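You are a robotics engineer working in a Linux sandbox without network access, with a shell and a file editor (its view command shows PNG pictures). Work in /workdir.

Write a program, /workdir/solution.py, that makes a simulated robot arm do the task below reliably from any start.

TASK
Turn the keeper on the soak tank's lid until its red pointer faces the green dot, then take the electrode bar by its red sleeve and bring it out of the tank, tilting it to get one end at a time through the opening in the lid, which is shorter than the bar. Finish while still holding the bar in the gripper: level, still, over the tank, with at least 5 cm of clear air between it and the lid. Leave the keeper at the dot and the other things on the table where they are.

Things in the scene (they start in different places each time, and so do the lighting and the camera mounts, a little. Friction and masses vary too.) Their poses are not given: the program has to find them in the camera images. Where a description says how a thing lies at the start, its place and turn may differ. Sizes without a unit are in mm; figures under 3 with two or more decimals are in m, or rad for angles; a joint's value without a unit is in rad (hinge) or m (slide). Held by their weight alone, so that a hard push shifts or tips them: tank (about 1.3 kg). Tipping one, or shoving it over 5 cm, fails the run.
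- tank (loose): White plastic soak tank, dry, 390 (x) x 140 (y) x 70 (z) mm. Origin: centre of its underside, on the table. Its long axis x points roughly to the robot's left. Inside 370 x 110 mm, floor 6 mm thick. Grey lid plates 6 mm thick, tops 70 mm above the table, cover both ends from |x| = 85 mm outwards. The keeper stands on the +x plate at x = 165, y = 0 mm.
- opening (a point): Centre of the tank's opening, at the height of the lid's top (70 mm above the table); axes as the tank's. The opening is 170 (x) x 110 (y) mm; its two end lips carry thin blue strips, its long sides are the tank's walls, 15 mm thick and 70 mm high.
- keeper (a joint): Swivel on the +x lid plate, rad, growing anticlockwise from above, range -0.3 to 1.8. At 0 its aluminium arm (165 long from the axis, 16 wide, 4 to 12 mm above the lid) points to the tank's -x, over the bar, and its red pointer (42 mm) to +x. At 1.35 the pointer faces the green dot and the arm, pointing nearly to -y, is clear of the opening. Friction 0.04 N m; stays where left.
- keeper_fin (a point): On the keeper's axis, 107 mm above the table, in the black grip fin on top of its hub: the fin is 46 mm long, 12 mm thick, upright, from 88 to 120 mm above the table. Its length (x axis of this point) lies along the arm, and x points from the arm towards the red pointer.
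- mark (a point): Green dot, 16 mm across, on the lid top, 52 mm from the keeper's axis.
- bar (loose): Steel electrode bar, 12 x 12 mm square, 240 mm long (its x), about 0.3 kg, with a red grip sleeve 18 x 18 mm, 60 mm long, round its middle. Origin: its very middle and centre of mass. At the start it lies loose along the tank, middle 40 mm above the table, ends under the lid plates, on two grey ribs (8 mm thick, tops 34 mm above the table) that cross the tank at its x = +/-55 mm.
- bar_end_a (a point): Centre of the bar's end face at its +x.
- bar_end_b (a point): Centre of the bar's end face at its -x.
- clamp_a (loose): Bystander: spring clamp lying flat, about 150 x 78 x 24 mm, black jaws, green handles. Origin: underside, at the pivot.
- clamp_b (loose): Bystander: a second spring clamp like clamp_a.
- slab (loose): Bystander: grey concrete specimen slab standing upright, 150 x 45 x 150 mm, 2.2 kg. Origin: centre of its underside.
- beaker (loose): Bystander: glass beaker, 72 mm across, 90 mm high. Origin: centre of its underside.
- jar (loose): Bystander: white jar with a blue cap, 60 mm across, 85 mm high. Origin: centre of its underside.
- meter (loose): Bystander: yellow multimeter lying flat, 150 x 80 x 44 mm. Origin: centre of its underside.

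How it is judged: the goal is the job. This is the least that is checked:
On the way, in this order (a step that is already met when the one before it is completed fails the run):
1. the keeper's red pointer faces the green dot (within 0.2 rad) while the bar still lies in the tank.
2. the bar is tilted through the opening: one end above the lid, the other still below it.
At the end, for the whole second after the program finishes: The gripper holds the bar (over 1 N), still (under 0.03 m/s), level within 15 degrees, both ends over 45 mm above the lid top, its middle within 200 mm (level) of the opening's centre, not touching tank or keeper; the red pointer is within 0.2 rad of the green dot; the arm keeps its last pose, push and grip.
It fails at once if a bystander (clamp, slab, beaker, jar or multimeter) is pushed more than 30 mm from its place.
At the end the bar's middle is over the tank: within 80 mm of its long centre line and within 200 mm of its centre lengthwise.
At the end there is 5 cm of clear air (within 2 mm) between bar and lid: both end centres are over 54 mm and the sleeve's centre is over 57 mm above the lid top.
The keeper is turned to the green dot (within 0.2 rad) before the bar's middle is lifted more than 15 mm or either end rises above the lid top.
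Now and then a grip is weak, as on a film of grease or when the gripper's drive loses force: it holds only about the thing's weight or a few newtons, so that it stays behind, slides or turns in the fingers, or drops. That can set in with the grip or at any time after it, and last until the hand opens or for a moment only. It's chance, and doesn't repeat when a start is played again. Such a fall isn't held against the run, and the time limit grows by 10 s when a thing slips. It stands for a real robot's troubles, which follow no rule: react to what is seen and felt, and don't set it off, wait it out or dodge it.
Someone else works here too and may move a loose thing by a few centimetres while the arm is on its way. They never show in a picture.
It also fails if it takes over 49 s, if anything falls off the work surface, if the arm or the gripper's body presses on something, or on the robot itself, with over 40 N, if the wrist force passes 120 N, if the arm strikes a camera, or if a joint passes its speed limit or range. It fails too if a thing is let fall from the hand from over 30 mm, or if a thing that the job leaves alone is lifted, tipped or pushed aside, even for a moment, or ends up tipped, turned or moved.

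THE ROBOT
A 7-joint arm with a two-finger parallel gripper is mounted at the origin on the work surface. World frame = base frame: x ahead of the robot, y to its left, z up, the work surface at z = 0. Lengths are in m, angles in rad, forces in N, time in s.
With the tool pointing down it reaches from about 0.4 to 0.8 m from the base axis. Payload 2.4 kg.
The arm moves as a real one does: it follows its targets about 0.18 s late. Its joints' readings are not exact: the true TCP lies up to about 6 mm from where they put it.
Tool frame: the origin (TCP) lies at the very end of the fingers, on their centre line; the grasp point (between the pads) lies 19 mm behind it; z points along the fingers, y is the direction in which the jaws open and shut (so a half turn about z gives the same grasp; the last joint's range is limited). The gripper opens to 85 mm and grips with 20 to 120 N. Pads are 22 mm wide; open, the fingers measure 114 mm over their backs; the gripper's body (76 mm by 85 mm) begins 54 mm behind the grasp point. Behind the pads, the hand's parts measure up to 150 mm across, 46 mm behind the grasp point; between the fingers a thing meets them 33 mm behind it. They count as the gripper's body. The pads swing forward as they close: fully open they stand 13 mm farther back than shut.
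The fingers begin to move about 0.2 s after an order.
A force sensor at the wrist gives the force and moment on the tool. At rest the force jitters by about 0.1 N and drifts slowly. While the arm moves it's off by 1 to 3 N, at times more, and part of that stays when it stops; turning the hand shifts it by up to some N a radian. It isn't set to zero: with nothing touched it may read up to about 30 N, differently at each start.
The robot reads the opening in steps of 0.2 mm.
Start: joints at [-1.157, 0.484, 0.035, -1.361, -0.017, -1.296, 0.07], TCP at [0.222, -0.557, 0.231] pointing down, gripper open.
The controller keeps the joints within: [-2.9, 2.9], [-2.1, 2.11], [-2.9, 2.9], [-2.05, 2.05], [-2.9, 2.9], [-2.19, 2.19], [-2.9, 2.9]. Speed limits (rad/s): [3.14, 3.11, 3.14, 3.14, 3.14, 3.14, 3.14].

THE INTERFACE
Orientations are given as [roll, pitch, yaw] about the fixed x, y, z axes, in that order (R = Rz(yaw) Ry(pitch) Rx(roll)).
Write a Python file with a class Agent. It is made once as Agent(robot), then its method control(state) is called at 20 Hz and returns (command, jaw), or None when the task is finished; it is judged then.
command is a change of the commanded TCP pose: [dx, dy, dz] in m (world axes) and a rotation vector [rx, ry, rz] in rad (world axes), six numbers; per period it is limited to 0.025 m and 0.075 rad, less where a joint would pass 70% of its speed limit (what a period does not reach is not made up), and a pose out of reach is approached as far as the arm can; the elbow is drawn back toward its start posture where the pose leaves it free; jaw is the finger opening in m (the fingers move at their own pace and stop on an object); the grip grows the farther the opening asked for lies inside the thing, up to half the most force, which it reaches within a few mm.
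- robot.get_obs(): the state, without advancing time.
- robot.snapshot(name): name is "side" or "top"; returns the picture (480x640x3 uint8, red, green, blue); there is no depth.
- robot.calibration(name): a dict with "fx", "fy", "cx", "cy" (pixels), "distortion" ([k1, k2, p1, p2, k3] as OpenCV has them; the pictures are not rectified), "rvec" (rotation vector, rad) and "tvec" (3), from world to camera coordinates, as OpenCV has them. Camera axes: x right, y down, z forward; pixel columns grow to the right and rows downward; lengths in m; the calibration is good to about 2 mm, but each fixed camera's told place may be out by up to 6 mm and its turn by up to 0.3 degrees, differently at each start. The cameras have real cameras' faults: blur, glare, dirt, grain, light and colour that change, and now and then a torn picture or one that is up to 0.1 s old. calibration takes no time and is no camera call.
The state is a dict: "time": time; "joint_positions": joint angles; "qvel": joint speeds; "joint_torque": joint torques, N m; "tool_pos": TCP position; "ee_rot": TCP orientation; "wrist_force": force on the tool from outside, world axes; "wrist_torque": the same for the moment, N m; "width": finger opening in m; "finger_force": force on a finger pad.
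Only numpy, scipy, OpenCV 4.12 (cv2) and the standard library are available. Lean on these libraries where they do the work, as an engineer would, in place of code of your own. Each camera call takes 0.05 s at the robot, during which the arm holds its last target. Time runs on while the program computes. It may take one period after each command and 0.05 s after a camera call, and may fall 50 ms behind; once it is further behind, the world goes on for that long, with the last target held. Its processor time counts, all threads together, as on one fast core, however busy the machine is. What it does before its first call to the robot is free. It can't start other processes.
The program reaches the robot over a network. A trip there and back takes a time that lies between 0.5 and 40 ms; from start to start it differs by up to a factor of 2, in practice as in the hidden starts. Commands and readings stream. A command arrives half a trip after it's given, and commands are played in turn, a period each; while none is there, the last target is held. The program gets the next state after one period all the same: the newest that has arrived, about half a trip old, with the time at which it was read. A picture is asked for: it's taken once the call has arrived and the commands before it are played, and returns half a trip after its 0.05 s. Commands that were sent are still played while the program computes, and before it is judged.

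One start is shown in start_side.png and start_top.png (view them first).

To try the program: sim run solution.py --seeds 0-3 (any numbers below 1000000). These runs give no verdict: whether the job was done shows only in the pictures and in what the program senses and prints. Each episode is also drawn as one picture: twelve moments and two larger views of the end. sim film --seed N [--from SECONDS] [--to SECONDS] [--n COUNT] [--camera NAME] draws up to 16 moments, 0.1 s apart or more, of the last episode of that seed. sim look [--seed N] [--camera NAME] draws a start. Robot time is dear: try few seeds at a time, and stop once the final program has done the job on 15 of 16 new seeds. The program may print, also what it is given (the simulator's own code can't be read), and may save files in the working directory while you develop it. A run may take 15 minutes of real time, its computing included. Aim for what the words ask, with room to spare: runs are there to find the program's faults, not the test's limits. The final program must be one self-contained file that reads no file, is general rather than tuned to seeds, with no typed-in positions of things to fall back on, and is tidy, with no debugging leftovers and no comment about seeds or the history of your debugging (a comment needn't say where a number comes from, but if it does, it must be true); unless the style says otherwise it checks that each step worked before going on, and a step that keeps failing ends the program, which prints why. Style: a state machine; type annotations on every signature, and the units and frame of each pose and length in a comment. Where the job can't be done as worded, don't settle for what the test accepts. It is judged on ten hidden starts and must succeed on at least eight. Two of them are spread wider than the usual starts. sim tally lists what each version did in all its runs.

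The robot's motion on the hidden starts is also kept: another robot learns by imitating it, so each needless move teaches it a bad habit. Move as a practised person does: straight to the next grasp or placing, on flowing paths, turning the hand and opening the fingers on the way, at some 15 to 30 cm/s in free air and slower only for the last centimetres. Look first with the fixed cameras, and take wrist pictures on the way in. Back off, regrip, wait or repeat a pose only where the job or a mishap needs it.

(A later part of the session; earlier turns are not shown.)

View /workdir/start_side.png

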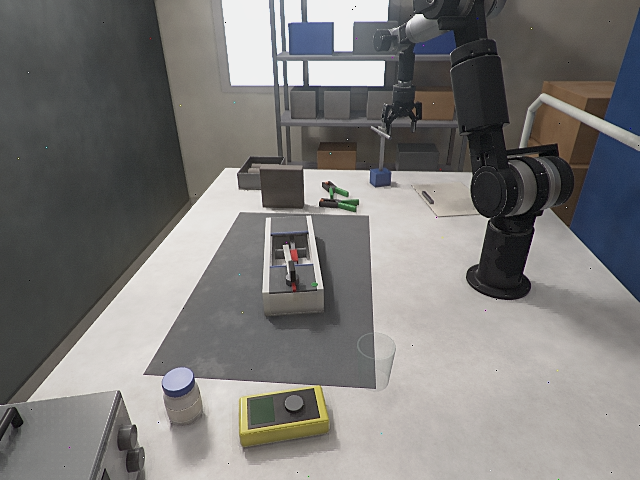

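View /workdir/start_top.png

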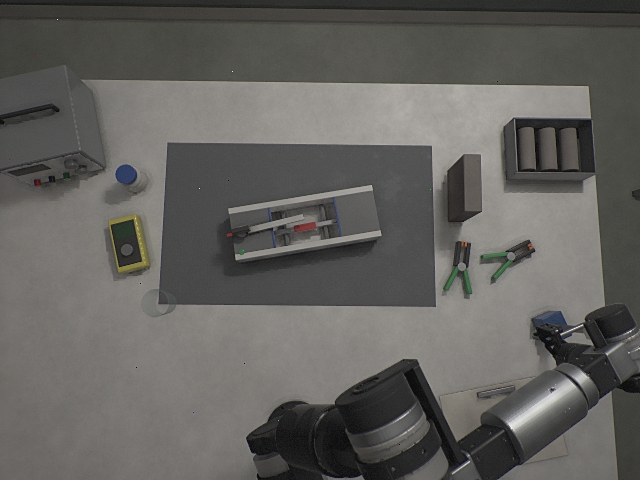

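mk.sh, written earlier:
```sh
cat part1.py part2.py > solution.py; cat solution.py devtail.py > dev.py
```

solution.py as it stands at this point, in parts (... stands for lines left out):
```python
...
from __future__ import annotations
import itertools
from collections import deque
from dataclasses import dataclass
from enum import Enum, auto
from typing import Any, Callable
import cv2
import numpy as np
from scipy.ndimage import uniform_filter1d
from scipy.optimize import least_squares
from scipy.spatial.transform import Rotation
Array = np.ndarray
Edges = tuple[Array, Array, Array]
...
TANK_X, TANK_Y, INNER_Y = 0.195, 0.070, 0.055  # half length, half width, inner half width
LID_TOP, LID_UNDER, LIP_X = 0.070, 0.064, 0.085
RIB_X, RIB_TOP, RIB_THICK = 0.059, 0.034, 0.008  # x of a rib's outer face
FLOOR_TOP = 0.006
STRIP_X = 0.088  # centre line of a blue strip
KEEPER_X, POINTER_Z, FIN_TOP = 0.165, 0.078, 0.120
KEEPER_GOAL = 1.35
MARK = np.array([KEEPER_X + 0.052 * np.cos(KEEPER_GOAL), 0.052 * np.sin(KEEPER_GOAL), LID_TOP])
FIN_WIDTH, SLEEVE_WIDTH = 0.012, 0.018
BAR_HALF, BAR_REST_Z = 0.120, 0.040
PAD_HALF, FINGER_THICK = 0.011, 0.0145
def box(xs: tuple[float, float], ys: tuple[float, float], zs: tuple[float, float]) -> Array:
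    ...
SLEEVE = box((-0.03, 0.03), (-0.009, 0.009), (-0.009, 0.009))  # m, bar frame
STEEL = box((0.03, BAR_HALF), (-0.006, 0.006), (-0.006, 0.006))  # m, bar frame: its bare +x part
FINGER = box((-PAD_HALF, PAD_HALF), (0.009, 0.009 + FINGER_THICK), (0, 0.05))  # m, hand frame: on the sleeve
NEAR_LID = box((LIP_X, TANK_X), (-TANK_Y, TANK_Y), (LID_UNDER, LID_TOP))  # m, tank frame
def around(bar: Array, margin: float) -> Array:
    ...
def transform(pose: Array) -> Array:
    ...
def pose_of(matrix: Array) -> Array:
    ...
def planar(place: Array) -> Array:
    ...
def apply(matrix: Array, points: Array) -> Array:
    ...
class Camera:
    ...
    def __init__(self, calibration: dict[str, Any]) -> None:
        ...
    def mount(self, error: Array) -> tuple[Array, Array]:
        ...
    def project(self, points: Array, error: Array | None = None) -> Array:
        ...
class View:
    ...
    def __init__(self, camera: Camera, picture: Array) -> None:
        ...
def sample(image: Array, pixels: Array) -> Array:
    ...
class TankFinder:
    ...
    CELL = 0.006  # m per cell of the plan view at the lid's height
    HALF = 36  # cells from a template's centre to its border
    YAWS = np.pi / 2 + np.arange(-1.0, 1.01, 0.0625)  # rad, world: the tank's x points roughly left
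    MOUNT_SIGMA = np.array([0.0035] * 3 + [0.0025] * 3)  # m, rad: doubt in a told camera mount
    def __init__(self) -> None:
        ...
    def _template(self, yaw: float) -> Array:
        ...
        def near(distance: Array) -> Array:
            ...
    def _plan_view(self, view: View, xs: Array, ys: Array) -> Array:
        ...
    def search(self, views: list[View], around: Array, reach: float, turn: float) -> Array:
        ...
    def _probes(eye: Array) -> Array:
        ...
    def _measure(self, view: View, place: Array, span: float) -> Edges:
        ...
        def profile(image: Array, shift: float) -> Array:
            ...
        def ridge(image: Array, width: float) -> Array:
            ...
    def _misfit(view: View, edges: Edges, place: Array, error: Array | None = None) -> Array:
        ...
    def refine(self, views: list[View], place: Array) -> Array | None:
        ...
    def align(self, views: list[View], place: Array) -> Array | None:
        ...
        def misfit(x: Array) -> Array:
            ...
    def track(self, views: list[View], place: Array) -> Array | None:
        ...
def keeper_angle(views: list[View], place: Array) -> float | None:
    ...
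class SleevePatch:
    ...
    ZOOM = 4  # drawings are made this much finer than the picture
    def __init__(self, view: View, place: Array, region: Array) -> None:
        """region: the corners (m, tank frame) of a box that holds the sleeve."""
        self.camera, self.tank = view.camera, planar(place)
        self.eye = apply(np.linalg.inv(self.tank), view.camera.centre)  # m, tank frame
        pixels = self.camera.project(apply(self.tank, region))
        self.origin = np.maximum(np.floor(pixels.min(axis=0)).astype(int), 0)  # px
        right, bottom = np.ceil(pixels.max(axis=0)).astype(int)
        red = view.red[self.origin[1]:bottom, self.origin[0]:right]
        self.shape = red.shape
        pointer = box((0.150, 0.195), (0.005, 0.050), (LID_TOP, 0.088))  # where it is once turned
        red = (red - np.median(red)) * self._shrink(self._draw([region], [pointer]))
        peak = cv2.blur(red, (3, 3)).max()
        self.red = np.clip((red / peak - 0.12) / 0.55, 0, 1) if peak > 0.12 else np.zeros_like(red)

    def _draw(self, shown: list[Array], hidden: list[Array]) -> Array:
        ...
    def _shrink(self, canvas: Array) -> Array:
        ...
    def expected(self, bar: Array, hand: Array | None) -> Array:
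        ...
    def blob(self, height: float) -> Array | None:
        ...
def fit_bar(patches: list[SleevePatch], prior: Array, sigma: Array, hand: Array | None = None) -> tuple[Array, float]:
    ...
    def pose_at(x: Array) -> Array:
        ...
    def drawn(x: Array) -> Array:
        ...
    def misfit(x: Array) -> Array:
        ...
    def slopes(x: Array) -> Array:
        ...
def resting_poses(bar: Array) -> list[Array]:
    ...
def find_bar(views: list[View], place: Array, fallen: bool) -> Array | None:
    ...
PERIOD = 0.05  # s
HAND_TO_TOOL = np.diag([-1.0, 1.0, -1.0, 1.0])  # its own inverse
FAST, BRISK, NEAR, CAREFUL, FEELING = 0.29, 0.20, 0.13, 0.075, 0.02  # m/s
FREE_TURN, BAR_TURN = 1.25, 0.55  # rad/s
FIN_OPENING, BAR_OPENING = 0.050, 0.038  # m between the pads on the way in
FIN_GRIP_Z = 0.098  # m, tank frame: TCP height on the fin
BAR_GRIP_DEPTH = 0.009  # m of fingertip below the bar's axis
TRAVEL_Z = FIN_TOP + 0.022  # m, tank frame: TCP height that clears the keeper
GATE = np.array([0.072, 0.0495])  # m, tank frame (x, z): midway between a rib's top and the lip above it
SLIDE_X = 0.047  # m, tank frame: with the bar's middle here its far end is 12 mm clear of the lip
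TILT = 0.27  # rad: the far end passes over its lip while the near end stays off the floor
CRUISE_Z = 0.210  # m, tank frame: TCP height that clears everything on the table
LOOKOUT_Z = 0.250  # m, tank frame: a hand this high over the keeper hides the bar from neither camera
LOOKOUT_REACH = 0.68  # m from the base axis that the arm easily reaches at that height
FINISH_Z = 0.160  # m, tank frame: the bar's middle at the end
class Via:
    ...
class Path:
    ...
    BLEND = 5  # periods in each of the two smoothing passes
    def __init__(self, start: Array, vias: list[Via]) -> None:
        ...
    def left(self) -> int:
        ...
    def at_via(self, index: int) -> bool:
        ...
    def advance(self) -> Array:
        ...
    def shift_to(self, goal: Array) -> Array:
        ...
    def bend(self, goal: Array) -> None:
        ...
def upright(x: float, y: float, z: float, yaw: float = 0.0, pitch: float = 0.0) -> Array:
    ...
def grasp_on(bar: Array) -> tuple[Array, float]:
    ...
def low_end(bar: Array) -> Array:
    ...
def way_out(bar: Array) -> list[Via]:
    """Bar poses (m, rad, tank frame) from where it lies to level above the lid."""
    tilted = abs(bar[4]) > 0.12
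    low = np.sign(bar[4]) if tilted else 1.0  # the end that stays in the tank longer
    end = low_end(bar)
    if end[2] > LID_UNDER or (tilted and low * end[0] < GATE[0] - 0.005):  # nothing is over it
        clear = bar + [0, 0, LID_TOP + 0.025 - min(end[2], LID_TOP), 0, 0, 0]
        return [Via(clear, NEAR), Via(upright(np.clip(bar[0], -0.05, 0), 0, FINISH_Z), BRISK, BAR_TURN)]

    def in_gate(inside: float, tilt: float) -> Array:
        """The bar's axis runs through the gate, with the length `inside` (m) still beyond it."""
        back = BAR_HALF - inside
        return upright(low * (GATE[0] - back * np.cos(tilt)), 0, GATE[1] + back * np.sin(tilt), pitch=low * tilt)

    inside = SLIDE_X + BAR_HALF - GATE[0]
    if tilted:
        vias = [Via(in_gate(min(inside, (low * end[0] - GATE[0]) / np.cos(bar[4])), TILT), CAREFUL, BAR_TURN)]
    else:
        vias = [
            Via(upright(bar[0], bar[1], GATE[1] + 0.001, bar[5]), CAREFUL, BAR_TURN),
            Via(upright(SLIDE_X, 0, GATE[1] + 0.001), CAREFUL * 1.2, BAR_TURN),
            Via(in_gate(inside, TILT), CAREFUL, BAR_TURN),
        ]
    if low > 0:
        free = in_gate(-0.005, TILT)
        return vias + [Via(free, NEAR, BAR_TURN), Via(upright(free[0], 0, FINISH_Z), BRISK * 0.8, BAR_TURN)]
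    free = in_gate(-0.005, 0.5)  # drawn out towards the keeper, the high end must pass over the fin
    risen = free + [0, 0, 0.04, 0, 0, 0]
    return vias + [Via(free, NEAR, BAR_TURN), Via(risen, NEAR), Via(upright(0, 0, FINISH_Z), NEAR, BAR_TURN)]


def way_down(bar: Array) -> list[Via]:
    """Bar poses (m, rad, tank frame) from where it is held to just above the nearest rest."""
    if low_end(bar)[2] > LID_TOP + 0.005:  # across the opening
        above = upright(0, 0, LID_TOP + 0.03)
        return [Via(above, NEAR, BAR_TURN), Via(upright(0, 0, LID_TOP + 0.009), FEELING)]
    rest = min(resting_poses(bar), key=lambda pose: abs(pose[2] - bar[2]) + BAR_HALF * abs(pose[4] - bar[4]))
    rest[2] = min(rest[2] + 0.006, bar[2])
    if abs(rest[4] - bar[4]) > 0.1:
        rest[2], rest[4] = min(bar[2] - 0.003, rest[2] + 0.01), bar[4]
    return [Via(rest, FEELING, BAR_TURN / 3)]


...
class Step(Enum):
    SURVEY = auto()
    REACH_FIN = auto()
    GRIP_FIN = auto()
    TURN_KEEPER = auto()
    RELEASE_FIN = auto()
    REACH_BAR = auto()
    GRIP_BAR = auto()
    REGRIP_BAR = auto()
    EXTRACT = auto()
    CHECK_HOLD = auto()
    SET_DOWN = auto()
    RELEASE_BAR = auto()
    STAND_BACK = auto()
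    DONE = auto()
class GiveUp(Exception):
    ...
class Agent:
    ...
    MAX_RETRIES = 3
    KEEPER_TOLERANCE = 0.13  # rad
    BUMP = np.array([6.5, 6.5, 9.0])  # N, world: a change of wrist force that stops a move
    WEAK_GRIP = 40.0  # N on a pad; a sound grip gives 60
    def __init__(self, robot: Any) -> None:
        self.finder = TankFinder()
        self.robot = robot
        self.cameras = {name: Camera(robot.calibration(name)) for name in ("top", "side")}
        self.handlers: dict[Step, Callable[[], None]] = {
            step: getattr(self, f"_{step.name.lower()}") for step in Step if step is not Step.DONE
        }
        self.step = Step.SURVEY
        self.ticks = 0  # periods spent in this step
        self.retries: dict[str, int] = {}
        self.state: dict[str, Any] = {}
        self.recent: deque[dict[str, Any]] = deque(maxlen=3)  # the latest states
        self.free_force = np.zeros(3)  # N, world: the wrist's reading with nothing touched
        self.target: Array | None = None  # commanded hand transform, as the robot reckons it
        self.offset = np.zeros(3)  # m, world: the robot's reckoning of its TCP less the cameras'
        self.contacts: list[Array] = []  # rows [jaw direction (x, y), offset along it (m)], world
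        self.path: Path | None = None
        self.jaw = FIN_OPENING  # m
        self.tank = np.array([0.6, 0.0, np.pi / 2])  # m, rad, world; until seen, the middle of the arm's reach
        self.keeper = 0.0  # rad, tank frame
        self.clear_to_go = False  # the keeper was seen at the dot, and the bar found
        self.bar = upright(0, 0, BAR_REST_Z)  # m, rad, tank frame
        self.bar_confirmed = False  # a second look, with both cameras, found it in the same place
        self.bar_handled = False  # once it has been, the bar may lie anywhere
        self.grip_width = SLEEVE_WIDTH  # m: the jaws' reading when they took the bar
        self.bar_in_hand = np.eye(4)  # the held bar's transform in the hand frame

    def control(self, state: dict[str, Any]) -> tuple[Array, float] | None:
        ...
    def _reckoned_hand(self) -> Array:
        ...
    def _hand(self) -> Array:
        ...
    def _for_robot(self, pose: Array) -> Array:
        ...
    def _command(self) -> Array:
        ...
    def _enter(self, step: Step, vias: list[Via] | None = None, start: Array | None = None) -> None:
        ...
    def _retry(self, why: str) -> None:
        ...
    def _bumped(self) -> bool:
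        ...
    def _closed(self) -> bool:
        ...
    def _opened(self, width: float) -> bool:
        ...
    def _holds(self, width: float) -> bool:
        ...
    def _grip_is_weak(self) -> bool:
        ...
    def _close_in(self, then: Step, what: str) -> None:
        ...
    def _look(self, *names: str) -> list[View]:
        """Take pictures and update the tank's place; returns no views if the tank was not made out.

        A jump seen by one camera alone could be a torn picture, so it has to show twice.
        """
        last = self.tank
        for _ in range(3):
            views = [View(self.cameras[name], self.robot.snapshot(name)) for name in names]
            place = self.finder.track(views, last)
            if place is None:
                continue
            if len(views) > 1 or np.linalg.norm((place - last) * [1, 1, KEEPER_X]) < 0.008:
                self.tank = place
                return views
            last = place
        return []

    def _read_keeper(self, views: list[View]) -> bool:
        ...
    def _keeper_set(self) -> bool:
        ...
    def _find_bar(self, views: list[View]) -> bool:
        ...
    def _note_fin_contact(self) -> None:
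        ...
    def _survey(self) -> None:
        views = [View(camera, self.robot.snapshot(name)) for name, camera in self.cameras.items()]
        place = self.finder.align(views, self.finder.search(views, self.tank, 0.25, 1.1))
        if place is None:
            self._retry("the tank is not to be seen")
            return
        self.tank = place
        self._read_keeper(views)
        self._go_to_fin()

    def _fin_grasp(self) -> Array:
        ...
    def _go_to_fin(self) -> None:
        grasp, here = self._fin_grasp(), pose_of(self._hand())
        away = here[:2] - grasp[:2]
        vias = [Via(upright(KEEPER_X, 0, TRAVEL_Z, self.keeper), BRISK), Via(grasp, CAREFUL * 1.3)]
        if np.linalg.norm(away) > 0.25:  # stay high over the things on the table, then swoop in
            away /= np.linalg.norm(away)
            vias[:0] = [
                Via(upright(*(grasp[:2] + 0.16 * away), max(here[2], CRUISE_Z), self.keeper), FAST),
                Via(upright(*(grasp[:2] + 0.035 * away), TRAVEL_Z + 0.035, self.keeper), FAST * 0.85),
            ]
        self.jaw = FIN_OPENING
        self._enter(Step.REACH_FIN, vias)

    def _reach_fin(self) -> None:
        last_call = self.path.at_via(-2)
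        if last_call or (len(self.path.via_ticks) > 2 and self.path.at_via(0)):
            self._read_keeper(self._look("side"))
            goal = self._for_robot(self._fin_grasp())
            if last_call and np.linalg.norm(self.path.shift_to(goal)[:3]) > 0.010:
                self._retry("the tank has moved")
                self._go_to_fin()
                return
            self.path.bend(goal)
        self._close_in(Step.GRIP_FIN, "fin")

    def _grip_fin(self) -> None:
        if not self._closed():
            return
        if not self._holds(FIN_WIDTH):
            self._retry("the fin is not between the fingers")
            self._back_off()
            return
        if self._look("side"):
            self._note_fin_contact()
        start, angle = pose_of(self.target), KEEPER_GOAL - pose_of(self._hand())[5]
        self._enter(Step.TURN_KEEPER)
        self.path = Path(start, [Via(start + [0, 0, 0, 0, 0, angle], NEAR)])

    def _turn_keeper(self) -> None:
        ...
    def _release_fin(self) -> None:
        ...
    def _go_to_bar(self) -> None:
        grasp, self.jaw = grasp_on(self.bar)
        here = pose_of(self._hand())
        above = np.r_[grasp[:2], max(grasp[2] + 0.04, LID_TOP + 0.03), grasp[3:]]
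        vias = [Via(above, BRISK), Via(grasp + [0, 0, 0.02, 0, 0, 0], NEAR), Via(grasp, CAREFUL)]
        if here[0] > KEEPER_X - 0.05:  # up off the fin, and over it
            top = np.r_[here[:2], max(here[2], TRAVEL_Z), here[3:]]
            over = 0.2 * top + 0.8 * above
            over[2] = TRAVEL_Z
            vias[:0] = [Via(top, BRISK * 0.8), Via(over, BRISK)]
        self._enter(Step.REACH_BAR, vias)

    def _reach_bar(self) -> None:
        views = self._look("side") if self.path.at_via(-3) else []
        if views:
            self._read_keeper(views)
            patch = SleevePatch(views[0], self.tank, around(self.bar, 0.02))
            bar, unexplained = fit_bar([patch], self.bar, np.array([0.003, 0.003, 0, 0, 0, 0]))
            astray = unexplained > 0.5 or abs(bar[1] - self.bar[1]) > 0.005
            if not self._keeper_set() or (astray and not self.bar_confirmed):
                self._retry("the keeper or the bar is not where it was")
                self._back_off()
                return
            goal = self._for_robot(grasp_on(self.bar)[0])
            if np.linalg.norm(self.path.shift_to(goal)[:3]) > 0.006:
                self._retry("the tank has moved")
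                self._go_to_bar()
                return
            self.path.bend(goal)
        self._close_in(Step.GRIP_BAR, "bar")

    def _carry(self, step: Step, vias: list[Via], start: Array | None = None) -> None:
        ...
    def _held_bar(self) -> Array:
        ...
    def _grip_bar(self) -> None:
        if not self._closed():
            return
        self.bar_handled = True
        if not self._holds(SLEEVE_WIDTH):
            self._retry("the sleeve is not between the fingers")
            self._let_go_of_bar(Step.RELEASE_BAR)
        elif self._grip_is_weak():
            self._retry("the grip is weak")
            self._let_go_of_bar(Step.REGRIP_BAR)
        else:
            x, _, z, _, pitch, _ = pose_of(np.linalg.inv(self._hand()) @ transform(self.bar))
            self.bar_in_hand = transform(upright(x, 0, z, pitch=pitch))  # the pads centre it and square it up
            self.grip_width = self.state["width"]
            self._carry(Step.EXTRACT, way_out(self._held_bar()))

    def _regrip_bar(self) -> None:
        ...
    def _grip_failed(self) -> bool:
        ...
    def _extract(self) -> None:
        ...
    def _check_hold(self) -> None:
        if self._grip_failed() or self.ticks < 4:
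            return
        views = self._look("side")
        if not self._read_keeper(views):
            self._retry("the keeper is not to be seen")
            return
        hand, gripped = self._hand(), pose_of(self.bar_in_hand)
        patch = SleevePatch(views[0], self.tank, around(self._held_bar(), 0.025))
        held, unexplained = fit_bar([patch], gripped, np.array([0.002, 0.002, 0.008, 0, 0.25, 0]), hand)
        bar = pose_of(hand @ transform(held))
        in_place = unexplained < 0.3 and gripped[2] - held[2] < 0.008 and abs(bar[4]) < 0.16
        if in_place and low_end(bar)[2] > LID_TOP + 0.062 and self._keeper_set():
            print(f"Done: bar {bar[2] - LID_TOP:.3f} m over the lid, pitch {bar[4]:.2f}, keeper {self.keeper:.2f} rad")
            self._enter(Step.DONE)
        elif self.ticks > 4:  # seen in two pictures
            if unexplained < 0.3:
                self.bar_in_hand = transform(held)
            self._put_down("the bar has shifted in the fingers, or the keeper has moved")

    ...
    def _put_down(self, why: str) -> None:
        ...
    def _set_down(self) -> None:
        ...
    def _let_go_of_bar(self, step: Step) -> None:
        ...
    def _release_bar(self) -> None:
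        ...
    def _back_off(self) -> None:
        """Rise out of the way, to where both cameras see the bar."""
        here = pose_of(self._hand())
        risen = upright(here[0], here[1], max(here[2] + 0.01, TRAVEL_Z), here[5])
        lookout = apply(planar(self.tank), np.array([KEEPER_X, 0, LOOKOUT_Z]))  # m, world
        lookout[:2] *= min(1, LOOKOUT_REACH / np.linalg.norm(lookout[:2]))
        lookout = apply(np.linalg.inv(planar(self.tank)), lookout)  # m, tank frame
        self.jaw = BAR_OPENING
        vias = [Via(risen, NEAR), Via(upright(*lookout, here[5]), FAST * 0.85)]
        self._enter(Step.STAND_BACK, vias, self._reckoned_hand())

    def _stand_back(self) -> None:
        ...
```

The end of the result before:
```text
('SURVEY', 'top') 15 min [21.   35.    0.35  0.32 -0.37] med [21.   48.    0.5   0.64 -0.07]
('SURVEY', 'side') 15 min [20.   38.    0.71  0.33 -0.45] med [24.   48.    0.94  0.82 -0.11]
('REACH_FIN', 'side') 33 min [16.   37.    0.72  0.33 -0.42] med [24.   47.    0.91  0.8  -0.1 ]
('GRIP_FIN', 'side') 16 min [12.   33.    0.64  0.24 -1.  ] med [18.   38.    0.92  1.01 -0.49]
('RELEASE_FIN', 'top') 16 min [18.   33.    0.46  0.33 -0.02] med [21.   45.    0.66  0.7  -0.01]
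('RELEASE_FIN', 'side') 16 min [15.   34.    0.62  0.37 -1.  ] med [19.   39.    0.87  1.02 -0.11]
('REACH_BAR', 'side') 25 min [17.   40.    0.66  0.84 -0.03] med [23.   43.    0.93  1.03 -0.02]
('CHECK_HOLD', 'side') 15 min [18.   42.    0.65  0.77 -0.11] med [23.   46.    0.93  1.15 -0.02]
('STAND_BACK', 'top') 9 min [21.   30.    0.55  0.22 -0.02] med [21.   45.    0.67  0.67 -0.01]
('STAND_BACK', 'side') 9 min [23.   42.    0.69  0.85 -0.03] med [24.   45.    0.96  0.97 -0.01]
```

```bash
cd /workdir; sed -i 's/if peak > 0.12 else/if peak > 0.10 else/' part1.py; sh mk.sh; awk 'length>120{print FNR": "length}' solution.py; wc -l solution.py; sed -n '1,75p;235,520p' solution.py
```

```text
980 solution.py
"""Turn the soak tank's keeper to its mark, then thread the electrode bar out of the tank.

Lengths are in m, angles in rad, forces in N and times in s, unless a comment says px.
Frames:
  world  the robot's base frame, as the (corrected) cameras see it.
  tank   origin at the centre of the tank's underside, x towards the keeper, z up.
  bar    origin at the bar's middle, x along it (on the keeper's side), z up when level.
  hand   origin at the TCP, y along the jaws' travel, z from the fingertips to the wrist.
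A "pose" is [x, y, z, roll, pitch, yaw] with R = Rz Ry Rx; a "transform" is a 4 x 4 matrix.
A positive pitch lowers a frame's +x end.
"""
from __future__ import annotations

import itertools
from collections import deque
from dataclasses import dataclass
from enum import Enum, auto
from typing import Any, Callable

import cv2
import numpy as np
from scipy.ndimage import uniform_filter1d
from scipy.optimize import least_squares
from scipy.spatial.transform import Rotation

Array = np.ndarray
Edges = tuple[Array, Array, Array]
cv2.setNumThreads(1)

# The scene's dimensions: m and rad, tank frame.
TANK_X, TANK_Y, INNER_Y = 0.195, 0.070, 0.055  # half length, half width, inner half width
LID_TOP, LID_UNDER, LIP_X = 0.070, 0.064, 0.085
RIB_X, RIB_TOP, RIB_THICK = 0.059, 0.034, 0.008  # x of a rib's outer face
FLOOR_TOP = 0.006
STRIP_X = 0.088  # centre line of a blue strip
KEEPER_X, POINTER_Z, FIN_TOP = 0.165, 0.078, 0.120
KEEPER_GOAL = 1.35
MARK = np.array([KEEPER_X + 0.052 * np.cos(KEEPER_GOAL), 0.052 * np.sin(KEEPER_GOAL), LID_TOP])
FIN_WIDTH, SLEEVE_WIDTH = 0.012, 0.018
BAR_HALF, BAR_REST_Z = 0.120, 0.040
PAD_HALF, FINGER_THICK = 0.011, 0.0145


def box(xs: tuple[float, float], ys: tuple[float, float], zs: tuple[float, float]) -> Array:
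    """The eight corners (m) of a box with these limits."""
    return np.array(list(itertools.product(xs, ys, zs)))


SLEEVE = box((-0.03, 0.03), (-0.009, 0.009), (-0.009, 0.009))  # m, bar frame
STEEL = box((0.03, BAR_HALF), (-0.006, 0.006), (-0.006, 0.006))  # m, bar frame: its bare +x part
FINGER = box((-PAD_HALF, PAD_HALF), (0.009, 0.009 + FINGER_THICK), (0, 0.05))  # m, hand frame: on the sleeve
NEAR_LID = box((LIP_X, TANK_X), (-TANK_Y, TANK_Y), (LID_UNDER, LID_TOP))  # m, tank frame


def around(bar: Array, margin: float) -> Array:
    """Corners (m) of a box around the sleeve of a bar with this pose, in the pose's frame."""
    return bar[:3] + np.sign(SLEEVE) * (np.array([0.03, 0.012, 0.012]) + margin)


def transform(pose: Array) -> Array:
    """Pose (m, rad) to transform, in the same frame."""
    matrix = np.eye(4)
    matrix[:3, :3] = Rotation.from_euler("xyz", pose[3:]).as_matrix()
    matrix[:3, 3] = pose[:3]
    return matrix


def pose_of(matrix: Array) -> Array:
    """Transform to pose (m, rad), in the same frame."""
    return np.r_[matrix[:3, 3], Rotation.from_matrix(matrix[:3, :3]).as_euler("xyz")]


def planar(place: Array) -> Array:
    """Transform of a frame standing on the table at [x, y, yaw] (m, rad, world)."""
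    c, s = np.cos(place[2]), np.sin(place[2])
    @staticmethod
    def _misfit(view: View, edges: Edges, place: Array, error: Array | None = None) -> Array:
        """How far (px) the model's edges lie from those seen."""
        probes, normal, seen = edges
        return np.sum(view.camera.project(apply(planar(place), probes[:, :3]), error) * normal, axis=1) - seen

    def refine(self, views: list[View], place: Array) -> Array | None:
        """Fit the place to the edges seen near it; None if too few of them agree."""
        for span, scale in ((5.0, 1.5), (2.5, 0.7)):  # px
            edges = [self._measure(view, place, span) for view in views]
            lengthwise = np.concatenate([probes[:, 3] != 0 for probes, _, _ in edges])
            if len(lengthwise) < 20:
                return None
            fit = least_squares(
                lambda x: np.concatenate([self._misfit(view, seen, x) for view, seen in zip(views, edges)]),
                place, loss="cauchy", f_scale=scale, x_scale=[0.01, 0.01, 0.05], ftol=1e-4, max_nfev=15)
            place = fit.x
        agree = np.abs(fit.fun) < 1.0
        return place if np.sum(agree & lengthwise) >= 10 and np.sum(agree & ~lengthwise) >= 24 else None

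    def align(self, views: list[View], place: Array) -> Array | None:
        """Fit the place together with the errors of the cameras' mounts, and correct the cameras."""
        edges = []
        for view in views:
            own = self.refine([view], self.search([view], place, 0.03, 0.1))
            if own is None:
                return None
            edges.append(self._measure(view, own, 1.5))

        def misfit(x: Array) -> Array:
            errors = x[3:].reshape(-1, 6)
            parts = [self._misfit(view, seen, x[:3], error) for view, seen, error in zip(views, edges, errors)]
            return np.concatenate(parts + [(errors / self.MOUNT_SIGMA).ravel()])

        best = least_squares(misfit, np.r_[place, np.zeros(6 * len(views))], method="lm").x
        for view, error in zip(views, best[3:].reshape(-1, 6)):
            view.camera.rotation, view.camera.centre = view.camera.mount(error)
        return best[:3]

    def track(self, views: list[View], place: Array) -> Array | None:
        """The place of a tank last seen at place, even if it has been moved since."""
        found = self.refine(views, place)
        return found if found is not None else self.refine(views, self.search(views, place, 0.075, 0.32))


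def keeper_angle(views: list[View], place: Array) -> float | None:
    """The keeper's angle (rad, tank frame) from its red pointer, or None if that is hidden."""
    angles = np.arange(-0.7, 2.2, 0.02)
    radii = np.linspace(0.028, 0.039, 5)[:, None]  # m from the keeper's axis
    x, y = KEEPER_X + radii * np.cos(angles), radii * np.sin(angles)
    points = apply(planar(place), np.dstack([x, y, np.full_like(x, POINTER_Z)]))
    red = sum(sample(view.red, view.camera.project(points)).mean(axis=0) for view in views)
    red -= np.median(red)
    if red.max() < 0.12:
        return None
    weight = np.clip(red - red.max() / 2, 0, None) * (np.abs(angles - angles[red.argmax()]) < 0.4)
    return float(np.average(angles, weights=weight))


class SleevePatch:
    """The red of one view within a box, to be compared with drawings of the sleeve."""

    ZOOM = 4  # drawings are made this much finer than the picture

    def __init__(self, view: View, place: Array, region: Array) -> None:
        """region: the corners (m, tank frame) of a box that holds the sleeve."""
        self.camera, self.tank = view.camera, planar(place)
        self.eye = apply(np.linalg.inv(self.tank), view.camera.centre)  # m, tank frame
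        pixels = self.camera.project(apply(self.tank, region))
        self.origin = np.maximum(np.floor(pixels.min(axis=0)).astype(int), 0)  # px
        right, bottom = np.ceil(pixels.max(axis=0)).astype(int)
        red = view.red[self.origin[1]:bottom, self.origin[0]:right]
        self.shape = red.shape
        pointer = box((0.150, 0.195), (0.005, 0.050), (LID_TOP, 0.088))  # where it is once turned
        red = (red - np.median(red)) * self._shrink(self._draw([region], [pointer]))
        peak = cv2.blur(red, (3, 3)).max()
        self.red = np.clip((red / peak - 0.12) / 0.55, 0, 1) if peak > 0.10 else np.zeros_like(red)

    def _draw(self, shown: list[Array], hidden: list[Array]) -> Array:
        """A fine mask of the convex solids shown, less those in front of them (corners in m, tank frame)."""
        canvas = np.zeros((self.shape[0] * self.ZOOM, self.shape[1] * self.ZOOM), np.uint8)
        for solids, value in ((shown, 255), (hidden, 0)):
            for corners in solids:
                fine = (self.camera.project(apply(self.tank, corners)) - self.origin + 0.5) * self.ZOOM - 0.5
                cv2.fillConvexPoly(canvas, cv2.convexHull(np.int32(fine * 16)), value, cv2.LINE_AA, 4)
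        return canvas

    def _shrink(self, canvas: Array) -> Array:
        small = cv2.resize(canvas, self.shape[::-1], interpolation=cv2.INTER_AREA)
        return cv2.GaussianBlur(small.astype(np.float32) / 255, (0, 0), 0.8)

    def expected(self, bar: Array, hand: Array | None) -> Array:
        """The red that a bar would show, given its transform and that of a hand holding it (tank frame)."""
        end = np.sign(bar[:3, 0] @ (self.eye - bar[:3, 3]))
        hidden = [apply(bar, STEEL * [end, 1, 1])]
        if hand is not None:
            side = np.sign(hand[:3, 1] @ (self.eye - hand[:3, 3]))
            hidden.append(apply(hand, FINGER * [1, side, 1]))
        if bar[2, 3] < LID_UNDER:
            hidden.append(NEAR_LID)
        return np.clip((self._shrink(self._draw([apply(bar, SLEEVE)], hidden)) - 0.3) / 0.65, 0, 1)

    def blob(self, height: float) -> Array | None:
        """Level bar pose (m, rad, tank frame) of the largest red blob, were it at this height (m)."""
        count, labels, stats, _ = cv2.connectedComponentsWithStats(np.uint8(self.red > 0.5))
        if count < 2:
            return None
        pixels = np.argwhere(labels == 1 + stats[1:, cv2.CC_STAT_AREA].argmax())[:, ::-1] + self.origin
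        to_rays = np.linalg.inv(self.camera.intrinsics @ self.camera.rotation @ self.tank[:3, :3])
        rays = np.c_[pixels, np.ones(len(pixels))] @ to_rays.T
        points = self.eye + rays * (height - self.eye[2]) / rays[:, 2:]
        spread = np.cov(points[:, :2].T, bias=True)
        return np.r_[points.mean(axis=0), 0, 0, np.arctan2(2 * spread[0, 1], spread[0, 0] - spread[1, 1]) / 2]


def fit_bar(patches: list[SleevePatch], prior: Array, sigma: Array, hand: Array | None = None) -> tuple[Array, float]:
    """The bar pose near a prior that best explains the red seen, and the share of it left unexplained.

    Poses (m, rad) are in the tank frame, or in the hand frame if the hand's transform (tank frame) is given.
    sigma is the prior's doubt; parts of the pose with none stay as they are.
    """
    seen = np.concatenate([patch.red.ravel() for patch in patches])
    free = np.flatnonzero(sigma)
    steps = np.array([0.001] * 3 + [0.03] * 3)  # m, rad: each moves the sleeve by under half a pixel

    def pose_at(x: Array) -> Array:
        pose = prior.copy()
        pose[free] += x * steps[free]
        return pose

    def drawn(x: Array) -> Array:
        bar = (np.eye(4) if hand is None else hand) @ transform(pose_at(x))
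        return np.concatenate([patch.expected(bar, hand).ravel() for patch in patches])

    def misfit(x: Array) -> Array:
        return np.r_[drawn(x) - seen, 0.7 * x * steps[free] / sigma[free]]

    def slopes(x: Array) -> Array:
        return np.column_stack([misfit(x + unit / 2) - misfit(x - unit / 2) for unit in np.eye(len(free))])

    x = np.zeros(len(free))
    if len(free):
        x = least_squares(misfit, x, slopes, method="lm", ftol=0.01, max_nfev=8).x
    model = drawn(x)
    return pose_at(x), float(np.sum((model - seen) ** 2) / (model @ model + seen @ seen + 1e-6))


def resting_poses(bar: Array) -> list[Array]:
    """The poses (m, rad, tank frame) in which a bar can rest with its middle above this one's.

    Each end is either over its lid plate or under it; the bar settles at the pitch that is lowest.
    """
    along = np.linspace(-BAR_HALF, BAR_HALF, 121)  # m, bar frame
    pitch = np.linspace(-0.6, 0.6, 121)[:, None]
    x = bar[0] + along * np.cos(pitch) * np.cos(bar[5])
    below = np.where(np.abs(along) <= 0.03, 0.009, 0.006) / np.cos(pitch) + along * np.sin(pitch)
    inside = np.where((np.abs(x) <= RIB_X) & (np.abs(x) >= RIB_X - RIB_THICK), RIB_TOP, FLOOR_TOP)
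    poses = {}
    for over_far, over_near in itertools.product((False, True), repeat=2):
        on_lid = (over_far & (x <= -LIP_X)) | (over_near & (x >= LIP_X)) | (abs(bar[1]) > INNER_Y)
        height = (np.where(on_lid, LID_TOP, inside) + below).max(axis=1)
        k = height.argmin()
        poses[k, round(height[k], 3)] = np.array([bar[0], bar[1], height[k], 0, pitch[k, 0], bar[5]])
    return list(poses.values())


def find_bar(views: list[View], place: Array, fallen: bool) -> Array | None:
    """Pose (m, rad, tank frame) of the loose bar: on its ribs or, if it may have fallen, wherever it rests."""
    for view in views:
        wide = SleevePatch(view, place, box((-0.15, 0.14), (-0.08, 0.08), (0.03, 0.09)))
        rough = wide.blob(BAR_REST_Z + 0.004)
        if rough is None:
            continue
        guesses = [np.r_[rough[:2], BAR_REST_Z, rough[3:]]]
        if fallen:
            guesses = [np.r_[wide.blob(pose[2] + 0.004)[:2], pose[2:]] for pose in resting_poses(rough)]
        sigma = np.array([0.01, 0.01, 0.0015 * fallen, 0, 0.02 * fallen, 0.2])  # m, rad
        patches = [SleevePatch(each, place, around(np.mean(guesses, axis=0), 0.03)) for each in views]
        patches = [patch for patch in patches if patch.red.any()] or patches
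        bar, unexplained = min((fit_bar(patches, guess, sigma) for guess in guesses), key=lambda fit: fit[1])
        if unexplained < 0.35:
            return bar
    return None


# ------------------------------------------------------------------------------ motion

PERIOD = 0.05  # s
HAND_TO_TOOL = np.diag([-1.0, 1.0, -1.0, 1.0])  # its own inverse
FAST, BRISK, NEAR, CAREFUL, FEELING = 0.29, 0.20, 0.13, 0.075, 0.02  # m/s
FREE_TURN, BAR_TURN = 1.25, 0.55  # rad/s
FIN_OPENING, BAR_OPENING = 0.050, 0.038  # m between the pads on the way in
FIN_GRIP_Z = 0.098  # m, tank frame: TCP height on the fin
BAR_GRIP_DEPTH = 0.009  # m of fingertip below the bar's axis
TRAVEL_Z = FIN_TOP + 0.022  # m, tank frame: TCP height that clears the keeper
GATE = np.array([0.072, 0.0495])  # m, tank frame (x, z): midway between a rib's top and the lip above it
SLIDE_X = 0.047  # m, tank frame: with the bar's middle here its far end is 12 mm clear of the lip
TILT = 0.27  # rad: the far end passes over its lip while the near end stays off the floor
CRUISE_Z = 0.210  # m, tank frame: TCP height that clears everything on the table
LOOKOUT_Z = 0.250  # m, tank frame: a hand this high over the keeper hides the bar from neither camera
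LOOKOUT_REACH = 0.68  # m from the base axis that the arm easily reaches at that height
FINISH_Z = 0.160  # m, tank frame: the bar's middle at the end


@dataclass
class Via:
    """A point of a path, and how fast to come to it."""

    pose: Array  # m, rad; the frame is named where it is used
    speed: float  # m/s
    turn_rate: float = FREE_TURN  # rad/s


class Path:
    """Hand poses (m, rad, world), one per period, through vias with the corners rounded."""

    BLEND = 5  # periods in each of the two smoothing passes

    def __init__(self, start: Array, vias: list[Via]) -> None:
        poses = np.array([start] + [via.pose for via in vias])
        poses[:, 3:] = np.unwrap(poses[:, 3:], axis=0)
        spans = [
            max(np.linalg.norm(step[:3]) / via.speed, np.linalg.norm(step[3:]) / via.turn_rate, 1e-3)
            for step, via in zip(np.diff(poses, axis=0), vias)
        ]
        knots = np.r_[0, np.cumsum(spans)] / PERIOD + self.BLEND - 2
        ticks = np.arange(int(knots[-1]) + self.BLEND + 1)
        self.poses = np.column_stack([np.interp(ticks, knots, column) for column in poses.T])
        for _ in range(2):
            self.poses = uniform_filter1d(self.poses, self.BLEND, axis=0, mode="nearest")
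        self.via_ticks = np.round(knots[1:]).astype(int)
        self.tick = 0

    @property
    def left(self) -> int:
        """Periods still to play."""
        return len(self.poses) - self.tick

    def at_via(self, index: int) -> bool:
        return self.tick == self.via_ticks[index]

    def advance(self) -> Array:
        """The next hand pose (m, rad, world)."""
        self.tick += 1
        return self.poses[self.tick - 1]

    def shift_to(self, goal: Array) -> Array:
        """From the path's end to a new goal pose (m, rad, world)."""
        shift = goal - self.poses[-1]
        shift[3:] = (shift[3:] + np.pi) % (2 * np.pi) - np.pi
        return shift

    def bend(self, goal: Array) -> None:
        """Ease the rest of the path over to a new goal pose (m, rad, world)."""
        share = np.clip(np.arange(1, self.left + 1) / min(self.left, 8), 0, 1)
        self.poses[self.tick:] += np.outer(share**2 * (3 - 2 * share), self.shift_to(goal))


def upright(x: float, y: float, z: float, yaw: float = 0.0, pitch: float = 0.0) -> Array:
    """A pose (m, rad) with no roll."""
    return np.array([x, y, z, 0.0, pitch, yaw])


def grasp_on(bar: Array) -> tuple[Array, float]:
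    """Hand pose (m, rad, tank frame) and opening (m) to take a bar whose pose is in the tank frame.

    The middle of the sleeve is best; the grasp moves along it, or up, to keep off ribs and lips.
    """
    options = []
    for along in np.linspace(-0.018, 0.018, 13):
        x, y, z = apply(transform(bar), np.array([along, 0, 0]))
        reach = PAD_HALF + 0.005
        over_lid = abs(x) + reach > LIP_X or abs(y) > INNER_Y - 0.012
        over_rib = abs(abs(x) - (RIB_X - RIB_THICK / 2)) < reach + RIB_THICK / 2
        ground = LID_TOP if over_lid else RIB_TOP if over_rib else FLOOR_TOP
        tip = max(z - BAR_GRIP_DEPTH, ground + 0.006)
        options.append((tip - z + 0.25 * abs(along), x, y, tip))
    _, x, y, tip = min(options)
    if tip > LID_TOP:
        return upright(x, y, tip, bar[5]), FIN_OPENING
    room = INNER_Y - FINGER_THICK - 0.003  # m from the centre line to a pad's face
    opening = float(np.clip(2 * (room - abs(y)), 0.028, BAR_OPENING))
    return upright(x, np.clip(y, opening / 2 - room, room - opening / 2), tip, bar[5]), opening


def low_end(bar: Array) -> Array:
```

```bash
cd /workdir; python3 - <<'E'
s=open('part1.py').read()
def rep(a,b):
    global s
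    assert a in s,a
    s=s.replace(a,b)
rep('''            fit = least_squares(
                lambda x: np.concatenate([self._misfit(view, seen, x) for view, seen in zip(views, edges)]),
                place, loss="cauchy", f_scale=scale, x_scale=[0.01, 0.01, 0.05], ftol=1e-4, max_nfev=15)
''','''            fit = least_squares(misfit, place, args=(edges,), loss="cauchy", f_scale=scale,
                                x_scale=[0.01, 0.01, 0.05], ftol=1e-4, max_nfev=15)
''')
rep('''None if too few of them agree."""
''','''None if too few of them agree."""

        def misfit(trial: Array, found: list[Edges]) -> Array:
            return np.concatenate([self._misfit(view, seen, trial) for view, seen in zip(views, found)])

''')
rep('''    x = np.zeros(len(free))
    if len(free):
        x = least_squares(misfit, x, slopes, method="lm", ftol=0.01, max_nfev=8).x
    model = drawn(x)
    return pose_at(x),''','''    best = least_squares(misfit, np.zeros(len(free)), slopes, method="lm", ftol=0.01, max_nfev=8).x
    model = drawn(best)
    return pose_at(best),''')
rep("key=lambda fit: fit[1]","key=itemgetter(1)")
rep("from typing import","from operator import itemgetter\nfrom typing import")
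rep("Edges = tuple[Array, Array, Array]\n","Edges = tuple[Array, Array, Array]  # probes (m, tank frame), their picture normals, positions along those (px)\n")
rep('''A "pose" is''','''A "place" is the tank's [x, y, yaw] in the world frame.
A "pose" is''')
rep("RIB_X, RIB_TOP, RIB_THICK = 0.059, 0.034, 0.008  # x of a rib's outer face","RIB_X, RIB_TOP, RIB_THICK = 0.059, 0.034, 0.008  # RIB_X is a rib's outer face")
rep("PAD_HALF, FINGER_THICK = 0.011, 0.0145","PAD_HALF, FINGER_THICK = 0.011, 0.0145  # m, hand frame: half a pad along x, a finger along y")
rep("  # where it is once turned","  # m, tank frame: masks the turned pointer")
rep("    steps = np.array([0.001] * 3 + [0.03] * 3)  # m, rad: each moves the sleeve by under half a pixel","    steps = np.array([0.001] * 3 + [0.03] * 3)  # m, rad: each moves the sleeve by about half a pixel")
rep("    along = np.linspace(-BAR_HALF","    along = np.linspace(-BAR_HALF")
rep("    x = bar[0] + along * np.cos(pitch) * np.cos(bar[5])\n","    x = bar[0] + along * np.cos(pitch) * np.cos(bar[5])  # m, tank frame\n")
rep("/ np.cos(pitch) + along * np.sin(pitch)\n","/ np.cos(pitch) + along * np.sin(pitch)  # m under its middle\n")
rep("(0.03, 0.09)))\n","(0.03, 0.09)))  # m, tank frame\n")
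open('part1.py','w').write(s)
s=open('part2.py').read()
rep('''    rest = min(resting_poses(bar), key=lambda pose: abs(pose[2] - bar[2]) + BAR_HALF * abs(pose[4] - bar[4]))
''','''    rests = np.array(resting_poses(bar))
    rest = rests[np.argmin(np.abs(rests - bar) @ [0, 0, 1, 0, BAR_HALF, 0])]
''')
rep("    if abs(rest[4] - bar[4]) > 0.1:\n","    if abs(rest[4] - bar[4]) > 0.1:  # halfway through a tilt: turning it blind could jam it\n")
rep('''        if place is None:
            self._retry("the tank is not to be seen")
            return
        self.tank = place
        self._read_keeper(views)
        self._go_to_fin()
''','''        if place is None:
            self._retry("the tank is not to be seen")
            return
        self.tank = place
        if self._read_keeper(views):
            self._go_to_fin()
        else:
            self._retry("the keeper is not to be seen")
''')
rep("self.finder.search(views, self.tank, 0.25, 1.1)","self.finder.search(views, *WORKSPACE)")
rep("        self.tank = np.array([0.6, 0.0, np.pi / 2])  # m, rad, world; until seen, the middle of the arm's reach","        self.tank = np.full(3, np.nan)  # its place: m, rad, world")
rep("self.keeper = 0.0  # rad","self.keeper = np.nan  # rad")
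rep("self.bar = upright(0, 0, BAR_REST_Z)  #","self.bar = np.full(6, np.nan)  # its pose when loose:")
rep("FINISH_Z = 0.160","WORKSPACE = np.array([0.6, 0.0, np.pi / 2]), 0.25, 1.1  # m, rad, world: the first search's centre, reach and turn\nFINISH_Z = 0.160")
rep("        reach = PAD_HALF + 0.005\n","        reach = PAD_HALF + 0.005  # m along the tank that a fingertip needs\n")
rep("        tip = max(z - BAR_GRIP_DEPTH, ground + 0.006)\n","        tip = max(z - BAR_GRIP_DEPTH, ground + 0.006)  # m, tank frame: the TCP's height\n")
rep("    inside = SLIDE_X + BAR_HALF - GATE[0]\n","    inside = SLIDE_X + BAR_HALF - GATE[0]  # m of bar beyond the gate when it is slid in farthest\n")
rep("        grasp, here = self._fin_grasp(), pose_of(self._hand())\n","        grasp, here = self._fin_grasp(), pose_of(self._hand())  # m, rad, tank frame, as are the vias\n")
rep("        grasp, self.jaw = grasp_on(self.bar)\n        here = pose_of(self._hand())\n","        grasp, self.jaw = grasp_on(self.bar)\n        here = pose_of(self._hand())  # m, rad, tank frame, as are the vias\n")
rep("        here = pose_of(self._hand())\n        risen","        here = pose_of(self._hand())  # m, rad, tank frame, as are the vias\n        risen")
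rep("        bar = pose_of(hand @ transform(held))\n","        bar = pose_of(hand @ transform(held))  # m, rad, tank frame; gripped and held are in the hand frame\n")
rep("            goal = self._for_robot(self._fin_grasp())\n","            goal = self._for_robot(self._fin_grasp())  # m, rad, world\n")
rep("            goal = self._for_robot(grasp_on(self.bar)[0])\n","            goal = self._for_robot(grasp_on(self.bar)[0])  # m, rad, world\n")
rep("pose_of(self._hand())[5]\n","pose_of(self._hand())[5]  # m, rad, world\n")
rep("transform(upright(x, 0, z, pitch=pitch))  # the pads centre it and square it up","transform(upright(x, 0, z, pitch=pitch))  # the pads centre and square it")
open('part2.py','w').write(s)
E
sh mk.sh; awk 'length>120{print FNR": "length}' solution.py; grep -n lambda solution.py; sim run solution.py --seeds 100-107 | grep -v -e printed
```

```text
seed 100: ran (19.74 s, 0.05 s of it while the program computed)
  peaks (forces smoothed over 0.04 s; joint_speed as a share of its limit): {'wrist_N': 17.09, 'joint_speed': 0.36}
    10.0 s, EXTRACT: the grip on the bar has failed; trying again
    Done: bar 0.088 m over the lid, pitch -0.01, keeper 1.39 rad
seed 101: ran (13.65 s, 0.07 s of it while the program computed)
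  peaks (forces smoothed over 0.04 s; joint_speed as a share of its limit): {'wrist_N': 14.64, 'joint_speed': 0.36}
    Done: bar 0.092 m over the lid, pitch 0.07, keeper 1.38 rad
seed 102: ran (13.8 s, 0.07 s of it while the program computed)
  peaks (forces smoothed over 0.04 s; joint_speed as a share of its limit): {'wrist_N': 15.33, 'joint_speed': 0.36}
    Done: bar 0.092 m over the lid, pitch 0.07, keeper 1.32 rad
seed 103: ran (19.83 s, 0.06 s of it while the program computed)
  peaks (forces smoothed over 0.04 s; joint_speed as a share of its limit): {'wrist_N': 15.77, 'joint_speed': 0.36}
    9.9 s, EXTRACT: the grip on the bar has failed; trying again
    Done: bar 0.088 m over the lid, pitch 0.04, keeper 1.44 rad
seed 104: ran (13.64 s, 0.06 s of it while the program computed)
  peaks (forces smoothed over 0.04 s; joint_speed as a share of its limit): {'wrist_N': 16.38, 'joint_speed': 0.36}
    Done: bar 0.093 m over the lid, pitch 0.06, keeper 1.38 rad
seed 105: ran (19.95 s, 0.12 s of it while the program computed)
  peaks (forces smoothed over 0.04 s; joint_speed as a share of its limit): {'wrist_N': 17.18, 'joint_speed': 0.36}
    10.0 s, EXTRACT: the grip on the bar has failed; trying again
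    Done: bar 0.087 m over the lid, pitch -0.05, keeper 1.37 rad
seed 106: ran (13.63 s, 0.06 s of it while the program computed)
  peaks (forces smoothed over 0.04 s; joint_speed as a share of its limit): {'wrist_N': 14.52, 'joint_speed': 0.36}
    Done: bar 0.089 m over the lid, pitch 0.07, keeper 1.34 rad
seed 107: ran (13.82 s, 0.07 s of it while the program computed)
  peaks (forces smoothed over 0.04 s; joint_speed as a share of its limit): {'wrist_N': 16.02, 'joint_speed': 0.37}
    Done: bar 0.089 m over the lid, pitch 0.02, keeper 1.34 rad
seed 100 drawn, picture: /workdir/pics/film_41_100.png
seed 101 drawn, picture: /workdir/pics/film_41_101.png
seed 102 drawn, picture: /workdir/pics/film_41_102.png
seed 103 drawn, picture: /workdir/pics/film_41_103.png
seed 104 drawn, picture: /workdir/pics/film_41_104.png
seed 105 drawn, picture: /workdir/pics/film_41_105.png
seed 106 drawn, picture: /workdir/pics/film_41_106.png
seed 107 drawn, picture: /workdir/pics/film_41_107.png
8 run
```

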